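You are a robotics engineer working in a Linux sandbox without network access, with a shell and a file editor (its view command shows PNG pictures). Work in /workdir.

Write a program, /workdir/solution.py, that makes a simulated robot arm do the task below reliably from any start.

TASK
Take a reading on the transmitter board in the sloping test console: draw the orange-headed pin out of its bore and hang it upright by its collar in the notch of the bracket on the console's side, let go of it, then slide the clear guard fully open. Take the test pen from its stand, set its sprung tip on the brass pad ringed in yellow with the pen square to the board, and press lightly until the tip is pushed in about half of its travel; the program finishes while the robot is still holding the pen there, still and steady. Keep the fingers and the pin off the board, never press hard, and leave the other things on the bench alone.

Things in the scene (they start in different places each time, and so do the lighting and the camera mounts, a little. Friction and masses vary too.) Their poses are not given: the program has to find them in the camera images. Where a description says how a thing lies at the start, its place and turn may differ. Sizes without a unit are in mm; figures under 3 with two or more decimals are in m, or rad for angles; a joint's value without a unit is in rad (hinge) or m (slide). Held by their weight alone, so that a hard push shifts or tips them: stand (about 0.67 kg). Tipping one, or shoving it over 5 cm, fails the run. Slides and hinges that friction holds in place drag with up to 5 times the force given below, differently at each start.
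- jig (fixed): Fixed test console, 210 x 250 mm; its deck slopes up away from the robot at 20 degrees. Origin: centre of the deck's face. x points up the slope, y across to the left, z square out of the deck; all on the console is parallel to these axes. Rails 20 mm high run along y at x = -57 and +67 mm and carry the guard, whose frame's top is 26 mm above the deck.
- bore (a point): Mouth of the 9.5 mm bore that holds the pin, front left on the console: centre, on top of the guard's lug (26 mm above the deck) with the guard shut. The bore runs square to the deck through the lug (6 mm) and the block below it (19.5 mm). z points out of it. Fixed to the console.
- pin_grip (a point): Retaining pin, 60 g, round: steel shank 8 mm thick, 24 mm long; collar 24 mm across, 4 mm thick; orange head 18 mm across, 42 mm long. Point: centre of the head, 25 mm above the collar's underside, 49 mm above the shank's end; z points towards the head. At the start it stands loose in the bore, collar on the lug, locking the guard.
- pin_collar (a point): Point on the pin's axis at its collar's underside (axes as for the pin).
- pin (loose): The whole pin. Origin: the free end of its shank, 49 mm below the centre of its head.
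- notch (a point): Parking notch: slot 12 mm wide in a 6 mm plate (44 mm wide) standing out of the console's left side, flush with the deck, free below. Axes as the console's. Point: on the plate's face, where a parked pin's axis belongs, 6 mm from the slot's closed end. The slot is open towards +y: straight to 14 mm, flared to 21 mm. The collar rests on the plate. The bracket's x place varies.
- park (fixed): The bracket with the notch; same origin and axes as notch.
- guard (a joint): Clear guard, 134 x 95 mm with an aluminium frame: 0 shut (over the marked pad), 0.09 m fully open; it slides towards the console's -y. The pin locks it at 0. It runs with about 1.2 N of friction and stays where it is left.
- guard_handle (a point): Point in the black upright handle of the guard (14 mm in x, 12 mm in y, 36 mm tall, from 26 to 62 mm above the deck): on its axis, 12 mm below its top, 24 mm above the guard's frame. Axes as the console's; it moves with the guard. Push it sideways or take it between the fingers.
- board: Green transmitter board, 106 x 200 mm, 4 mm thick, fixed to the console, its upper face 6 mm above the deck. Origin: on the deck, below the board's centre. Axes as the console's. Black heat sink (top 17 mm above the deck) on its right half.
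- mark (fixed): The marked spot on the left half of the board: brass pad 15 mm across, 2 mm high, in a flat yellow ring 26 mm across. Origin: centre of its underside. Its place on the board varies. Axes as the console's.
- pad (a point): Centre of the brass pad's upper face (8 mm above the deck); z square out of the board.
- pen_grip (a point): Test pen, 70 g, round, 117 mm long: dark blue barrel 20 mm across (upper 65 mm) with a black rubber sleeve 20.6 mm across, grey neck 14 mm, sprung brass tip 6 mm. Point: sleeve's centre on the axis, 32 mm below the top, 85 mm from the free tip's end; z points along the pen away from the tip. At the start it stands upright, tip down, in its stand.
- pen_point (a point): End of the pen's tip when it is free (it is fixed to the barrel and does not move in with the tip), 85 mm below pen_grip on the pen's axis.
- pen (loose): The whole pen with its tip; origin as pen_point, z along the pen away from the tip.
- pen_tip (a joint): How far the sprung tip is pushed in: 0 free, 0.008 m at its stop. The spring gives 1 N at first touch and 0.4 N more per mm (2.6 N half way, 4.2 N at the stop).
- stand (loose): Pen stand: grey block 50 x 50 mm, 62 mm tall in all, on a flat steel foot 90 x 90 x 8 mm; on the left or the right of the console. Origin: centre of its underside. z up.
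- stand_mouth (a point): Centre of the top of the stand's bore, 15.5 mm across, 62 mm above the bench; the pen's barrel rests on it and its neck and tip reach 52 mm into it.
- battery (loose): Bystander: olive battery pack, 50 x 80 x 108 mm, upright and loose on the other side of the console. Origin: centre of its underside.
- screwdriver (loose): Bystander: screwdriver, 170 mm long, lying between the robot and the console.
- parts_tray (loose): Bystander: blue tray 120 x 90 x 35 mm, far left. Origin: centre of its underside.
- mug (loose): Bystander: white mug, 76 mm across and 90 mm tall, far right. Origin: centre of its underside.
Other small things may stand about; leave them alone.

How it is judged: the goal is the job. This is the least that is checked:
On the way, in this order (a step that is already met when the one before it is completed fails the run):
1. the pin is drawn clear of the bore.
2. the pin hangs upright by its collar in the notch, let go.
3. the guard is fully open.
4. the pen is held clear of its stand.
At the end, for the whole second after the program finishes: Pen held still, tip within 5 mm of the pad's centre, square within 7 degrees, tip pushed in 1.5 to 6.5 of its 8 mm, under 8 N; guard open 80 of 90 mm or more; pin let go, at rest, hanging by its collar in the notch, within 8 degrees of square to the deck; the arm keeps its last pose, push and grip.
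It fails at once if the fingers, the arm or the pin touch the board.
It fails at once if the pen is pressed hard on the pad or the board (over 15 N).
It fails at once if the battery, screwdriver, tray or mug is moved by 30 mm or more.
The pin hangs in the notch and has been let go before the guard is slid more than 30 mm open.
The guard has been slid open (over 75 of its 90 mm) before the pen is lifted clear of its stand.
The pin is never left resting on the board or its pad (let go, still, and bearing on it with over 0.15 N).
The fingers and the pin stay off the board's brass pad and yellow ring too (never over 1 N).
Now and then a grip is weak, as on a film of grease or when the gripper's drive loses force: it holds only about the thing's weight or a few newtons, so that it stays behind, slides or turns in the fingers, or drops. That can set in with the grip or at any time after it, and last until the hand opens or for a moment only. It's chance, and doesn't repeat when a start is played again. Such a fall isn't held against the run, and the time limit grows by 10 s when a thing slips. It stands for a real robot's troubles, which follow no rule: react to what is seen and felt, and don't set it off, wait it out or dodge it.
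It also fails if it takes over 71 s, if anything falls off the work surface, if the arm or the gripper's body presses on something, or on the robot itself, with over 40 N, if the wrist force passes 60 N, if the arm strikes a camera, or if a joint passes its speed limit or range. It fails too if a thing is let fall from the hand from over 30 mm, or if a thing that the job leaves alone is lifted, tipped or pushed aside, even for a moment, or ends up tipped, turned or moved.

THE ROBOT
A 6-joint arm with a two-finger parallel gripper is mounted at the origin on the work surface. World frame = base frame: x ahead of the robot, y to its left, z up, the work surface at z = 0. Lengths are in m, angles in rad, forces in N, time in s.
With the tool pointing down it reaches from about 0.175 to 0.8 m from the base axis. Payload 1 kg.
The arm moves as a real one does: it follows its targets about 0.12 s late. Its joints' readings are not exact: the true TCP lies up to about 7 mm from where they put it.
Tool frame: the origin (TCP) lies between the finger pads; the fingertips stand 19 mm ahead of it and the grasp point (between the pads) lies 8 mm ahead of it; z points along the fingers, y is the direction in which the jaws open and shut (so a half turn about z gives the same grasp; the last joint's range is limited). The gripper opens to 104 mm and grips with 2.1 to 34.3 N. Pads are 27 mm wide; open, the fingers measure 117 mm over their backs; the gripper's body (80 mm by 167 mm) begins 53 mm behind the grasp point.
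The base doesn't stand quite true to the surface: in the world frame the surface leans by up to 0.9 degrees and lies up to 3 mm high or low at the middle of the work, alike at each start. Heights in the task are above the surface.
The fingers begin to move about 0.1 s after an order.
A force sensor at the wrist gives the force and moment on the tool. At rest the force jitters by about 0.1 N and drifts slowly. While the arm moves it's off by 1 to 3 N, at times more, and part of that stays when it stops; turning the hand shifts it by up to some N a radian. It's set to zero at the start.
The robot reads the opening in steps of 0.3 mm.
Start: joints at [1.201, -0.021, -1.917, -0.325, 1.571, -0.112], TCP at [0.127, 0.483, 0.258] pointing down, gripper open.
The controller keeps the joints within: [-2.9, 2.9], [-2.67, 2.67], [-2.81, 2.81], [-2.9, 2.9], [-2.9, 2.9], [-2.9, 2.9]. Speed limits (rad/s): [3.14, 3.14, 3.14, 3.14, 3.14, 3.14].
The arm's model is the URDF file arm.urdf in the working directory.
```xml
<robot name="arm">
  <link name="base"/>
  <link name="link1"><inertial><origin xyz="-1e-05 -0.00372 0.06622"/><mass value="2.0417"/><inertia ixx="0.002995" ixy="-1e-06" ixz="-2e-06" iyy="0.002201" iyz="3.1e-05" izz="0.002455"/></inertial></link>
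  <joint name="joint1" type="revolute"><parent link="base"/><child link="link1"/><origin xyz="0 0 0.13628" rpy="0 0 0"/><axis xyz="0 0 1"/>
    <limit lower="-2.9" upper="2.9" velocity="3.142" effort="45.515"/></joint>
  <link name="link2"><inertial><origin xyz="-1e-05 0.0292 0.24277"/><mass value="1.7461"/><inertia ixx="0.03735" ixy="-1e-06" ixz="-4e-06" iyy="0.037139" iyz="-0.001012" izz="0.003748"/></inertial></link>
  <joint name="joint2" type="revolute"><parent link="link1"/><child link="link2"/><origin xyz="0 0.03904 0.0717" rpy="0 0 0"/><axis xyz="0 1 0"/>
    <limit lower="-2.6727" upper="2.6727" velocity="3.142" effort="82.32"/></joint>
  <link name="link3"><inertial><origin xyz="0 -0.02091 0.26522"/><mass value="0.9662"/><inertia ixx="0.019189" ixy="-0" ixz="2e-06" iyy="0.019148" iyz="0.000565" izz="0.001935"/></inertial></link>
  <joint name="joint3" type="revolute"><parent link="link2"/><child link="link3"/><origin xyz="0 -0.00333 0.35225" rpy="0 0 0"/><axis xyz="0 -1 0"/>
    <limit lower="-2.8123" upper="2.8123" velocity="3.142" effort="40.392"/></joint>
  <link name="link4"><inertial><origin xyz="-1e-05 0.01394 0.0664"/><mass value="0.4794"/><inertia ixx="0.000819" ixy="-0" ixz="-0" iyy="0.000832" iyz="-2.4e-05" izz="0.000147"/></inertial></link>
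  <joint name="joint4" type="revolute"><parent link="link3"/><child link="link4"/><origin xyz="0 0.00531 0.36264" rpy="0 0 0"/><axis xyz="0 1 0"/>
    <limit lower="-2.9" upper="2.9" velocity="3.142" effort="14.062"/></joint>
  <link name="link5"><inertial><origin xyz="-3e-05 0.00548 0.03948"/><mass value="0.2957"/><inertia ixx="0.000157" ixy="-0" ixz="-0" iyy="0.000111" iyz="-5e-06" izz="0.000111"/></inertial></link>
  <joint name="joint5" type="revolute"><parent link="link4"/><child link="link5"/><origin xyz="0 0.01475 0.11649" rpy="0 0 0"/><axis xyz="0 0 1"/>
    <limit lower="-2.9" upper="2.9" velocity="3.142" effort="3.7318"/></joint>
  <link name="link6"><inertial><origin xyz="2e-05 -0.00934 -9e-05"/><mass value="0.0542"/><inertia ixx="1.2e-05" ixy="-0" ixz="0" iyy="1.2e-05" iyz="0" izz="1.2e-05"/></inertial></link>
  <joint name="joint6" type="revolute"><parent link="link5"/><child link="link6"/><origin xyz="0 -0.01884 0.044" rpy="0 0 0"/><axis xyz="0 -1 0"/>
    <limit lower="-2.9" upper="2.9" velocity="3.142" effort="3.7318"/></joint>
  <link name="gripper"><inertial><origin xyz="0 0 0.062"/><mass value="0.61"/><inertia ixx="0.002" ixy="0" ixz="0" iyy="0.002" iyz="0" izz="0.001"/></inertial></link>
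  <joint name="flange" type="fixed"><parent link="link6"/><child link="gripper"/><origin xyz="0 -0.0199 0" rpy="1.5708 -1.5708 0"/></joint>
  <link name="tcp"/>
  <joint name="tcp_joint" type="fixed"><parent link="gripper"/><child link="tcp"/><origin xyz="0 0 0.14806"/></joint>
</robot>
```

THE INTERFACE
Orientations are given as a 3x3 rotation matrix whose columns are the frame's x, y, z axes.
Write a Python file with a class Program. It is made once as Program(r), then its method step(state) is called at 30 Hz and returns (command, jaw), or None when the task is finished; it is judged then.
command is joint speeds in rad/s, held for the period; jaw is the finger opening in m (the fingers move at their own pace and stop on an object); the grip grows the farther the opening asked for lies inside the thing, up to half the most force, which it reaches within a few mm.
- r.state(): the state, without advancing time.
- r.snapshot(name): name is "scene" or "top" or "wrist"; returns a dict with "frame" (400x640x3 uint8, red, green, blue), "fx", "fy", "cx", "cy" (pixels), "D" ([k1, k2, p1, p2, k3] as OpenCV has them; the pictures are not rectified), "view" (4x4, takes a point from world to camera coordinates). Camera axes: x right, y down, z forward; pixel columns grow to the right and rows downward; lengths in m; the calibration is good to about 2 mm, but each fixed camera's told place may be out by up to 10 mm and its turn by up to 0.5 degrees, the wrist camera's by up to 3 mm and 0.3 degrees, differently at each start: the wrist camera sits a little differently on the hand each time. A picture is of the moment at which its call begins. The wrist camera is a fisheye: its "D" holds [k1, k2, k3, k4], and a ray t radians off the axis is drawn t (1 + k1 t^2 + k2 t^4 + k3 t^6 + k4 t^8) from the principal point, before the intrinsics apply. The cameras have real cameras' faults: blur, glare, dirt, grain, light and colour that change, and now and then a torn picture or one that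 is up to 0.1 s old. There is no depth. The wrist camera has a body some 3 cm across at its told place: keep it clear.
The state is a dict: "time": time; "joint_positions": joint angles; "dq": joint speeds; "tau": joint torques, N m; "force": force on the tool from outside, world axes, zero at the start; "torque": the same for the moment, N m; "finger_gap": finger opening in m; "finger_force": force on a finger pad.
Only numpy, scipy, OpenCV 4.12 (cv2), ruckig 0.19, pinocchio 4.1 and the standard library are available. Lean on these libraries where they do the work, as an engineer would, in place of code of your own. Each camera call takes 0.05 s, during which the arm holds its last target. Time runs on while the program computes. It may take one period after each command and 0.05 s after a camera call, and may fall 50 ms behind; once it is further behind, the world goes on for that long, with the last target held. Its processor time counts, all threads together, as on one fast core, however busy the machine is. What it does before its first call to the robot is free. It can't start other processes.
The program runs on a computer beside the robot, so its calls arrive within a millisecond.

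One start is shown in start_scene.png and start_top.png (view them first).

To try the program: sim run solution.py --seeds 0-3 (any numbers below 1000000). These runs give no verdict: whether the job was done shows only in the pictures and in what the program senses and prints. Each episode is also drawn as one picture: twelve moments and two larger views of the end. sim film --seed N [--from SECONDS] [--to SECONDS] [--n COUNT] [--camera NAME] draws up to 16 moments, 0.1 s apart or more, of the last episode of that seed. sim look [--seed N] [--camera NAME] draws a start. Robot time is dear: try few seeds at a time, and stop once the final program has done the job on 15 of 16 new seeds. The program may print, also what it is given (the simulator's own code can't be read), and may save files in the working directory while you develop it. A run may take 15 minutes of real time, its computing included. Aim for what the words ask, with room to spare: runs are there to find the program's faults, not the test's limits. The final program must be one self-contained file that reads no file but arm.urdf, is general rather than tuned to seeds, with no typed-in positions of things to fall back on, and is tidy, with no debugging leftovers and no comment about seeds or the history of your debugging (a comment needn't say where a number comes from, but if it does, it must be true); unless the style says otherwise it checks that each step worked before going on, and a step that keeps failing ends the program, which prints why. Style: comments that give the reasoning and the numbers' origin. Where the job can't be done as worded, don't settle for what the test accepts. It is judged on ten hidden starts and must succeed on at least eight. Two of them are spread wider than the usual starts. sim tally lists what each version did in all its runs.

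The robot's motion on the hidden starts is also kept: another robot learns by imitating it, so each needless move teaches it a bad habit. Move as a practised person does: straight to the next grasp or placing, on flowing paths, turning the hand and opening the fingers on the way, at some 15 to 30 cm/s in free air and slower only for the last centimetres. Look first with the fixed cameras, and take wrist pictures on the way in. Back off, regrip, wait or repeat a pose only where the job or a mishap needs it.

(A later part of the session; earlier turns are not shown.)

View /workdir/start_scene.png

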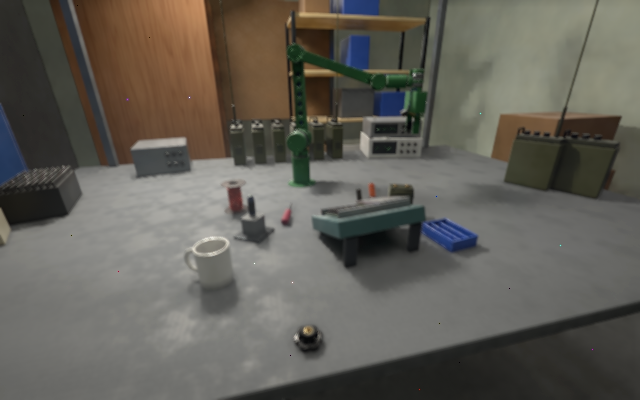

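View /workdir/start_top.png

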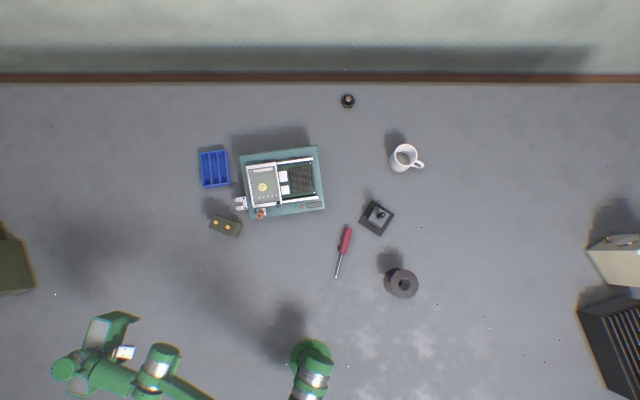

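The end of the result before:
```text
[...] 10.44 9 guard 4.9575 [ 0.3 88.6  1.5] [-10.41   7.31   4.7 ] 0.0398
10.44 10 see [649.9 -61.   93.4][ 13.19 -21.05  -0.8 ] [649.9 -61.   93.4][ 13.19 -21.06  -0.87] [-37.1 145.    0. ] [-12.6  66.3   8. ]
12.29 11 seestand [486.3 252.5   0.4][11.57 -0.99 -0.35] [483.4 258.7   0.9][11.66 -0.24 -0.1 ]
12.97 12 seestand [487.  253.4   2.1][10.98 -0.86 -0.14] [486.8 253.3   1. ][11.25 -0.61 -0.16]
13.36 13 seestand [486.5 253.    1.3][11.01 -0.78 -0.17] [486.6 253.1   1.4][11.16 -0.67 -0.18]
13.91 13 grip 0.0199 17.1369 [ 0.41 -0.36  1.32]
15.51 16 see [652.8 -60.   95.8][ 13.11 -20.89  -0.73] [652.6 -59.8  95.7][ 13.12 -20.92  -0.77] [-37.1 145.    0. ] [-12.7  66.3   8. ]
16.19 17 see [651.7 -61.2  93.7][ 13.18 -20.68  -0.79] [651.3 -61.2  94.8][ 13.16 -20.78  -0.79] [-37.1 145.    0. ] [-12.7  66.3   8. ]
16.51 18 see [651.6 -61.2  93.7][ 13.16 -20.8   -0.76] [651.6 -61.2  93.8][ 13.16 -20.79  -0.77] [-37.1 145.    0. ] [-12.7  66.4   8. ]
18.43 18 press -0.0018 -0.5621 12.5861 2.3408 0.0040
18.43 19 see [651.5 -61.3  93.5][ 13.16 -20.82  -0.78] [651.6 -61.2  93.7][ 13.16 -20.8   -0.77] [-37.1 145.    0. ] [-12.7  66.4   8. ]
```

View /workdir/dev/sh11.png

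View /workdir/dev/cv11.png

View /workdir/dev/sh0.png

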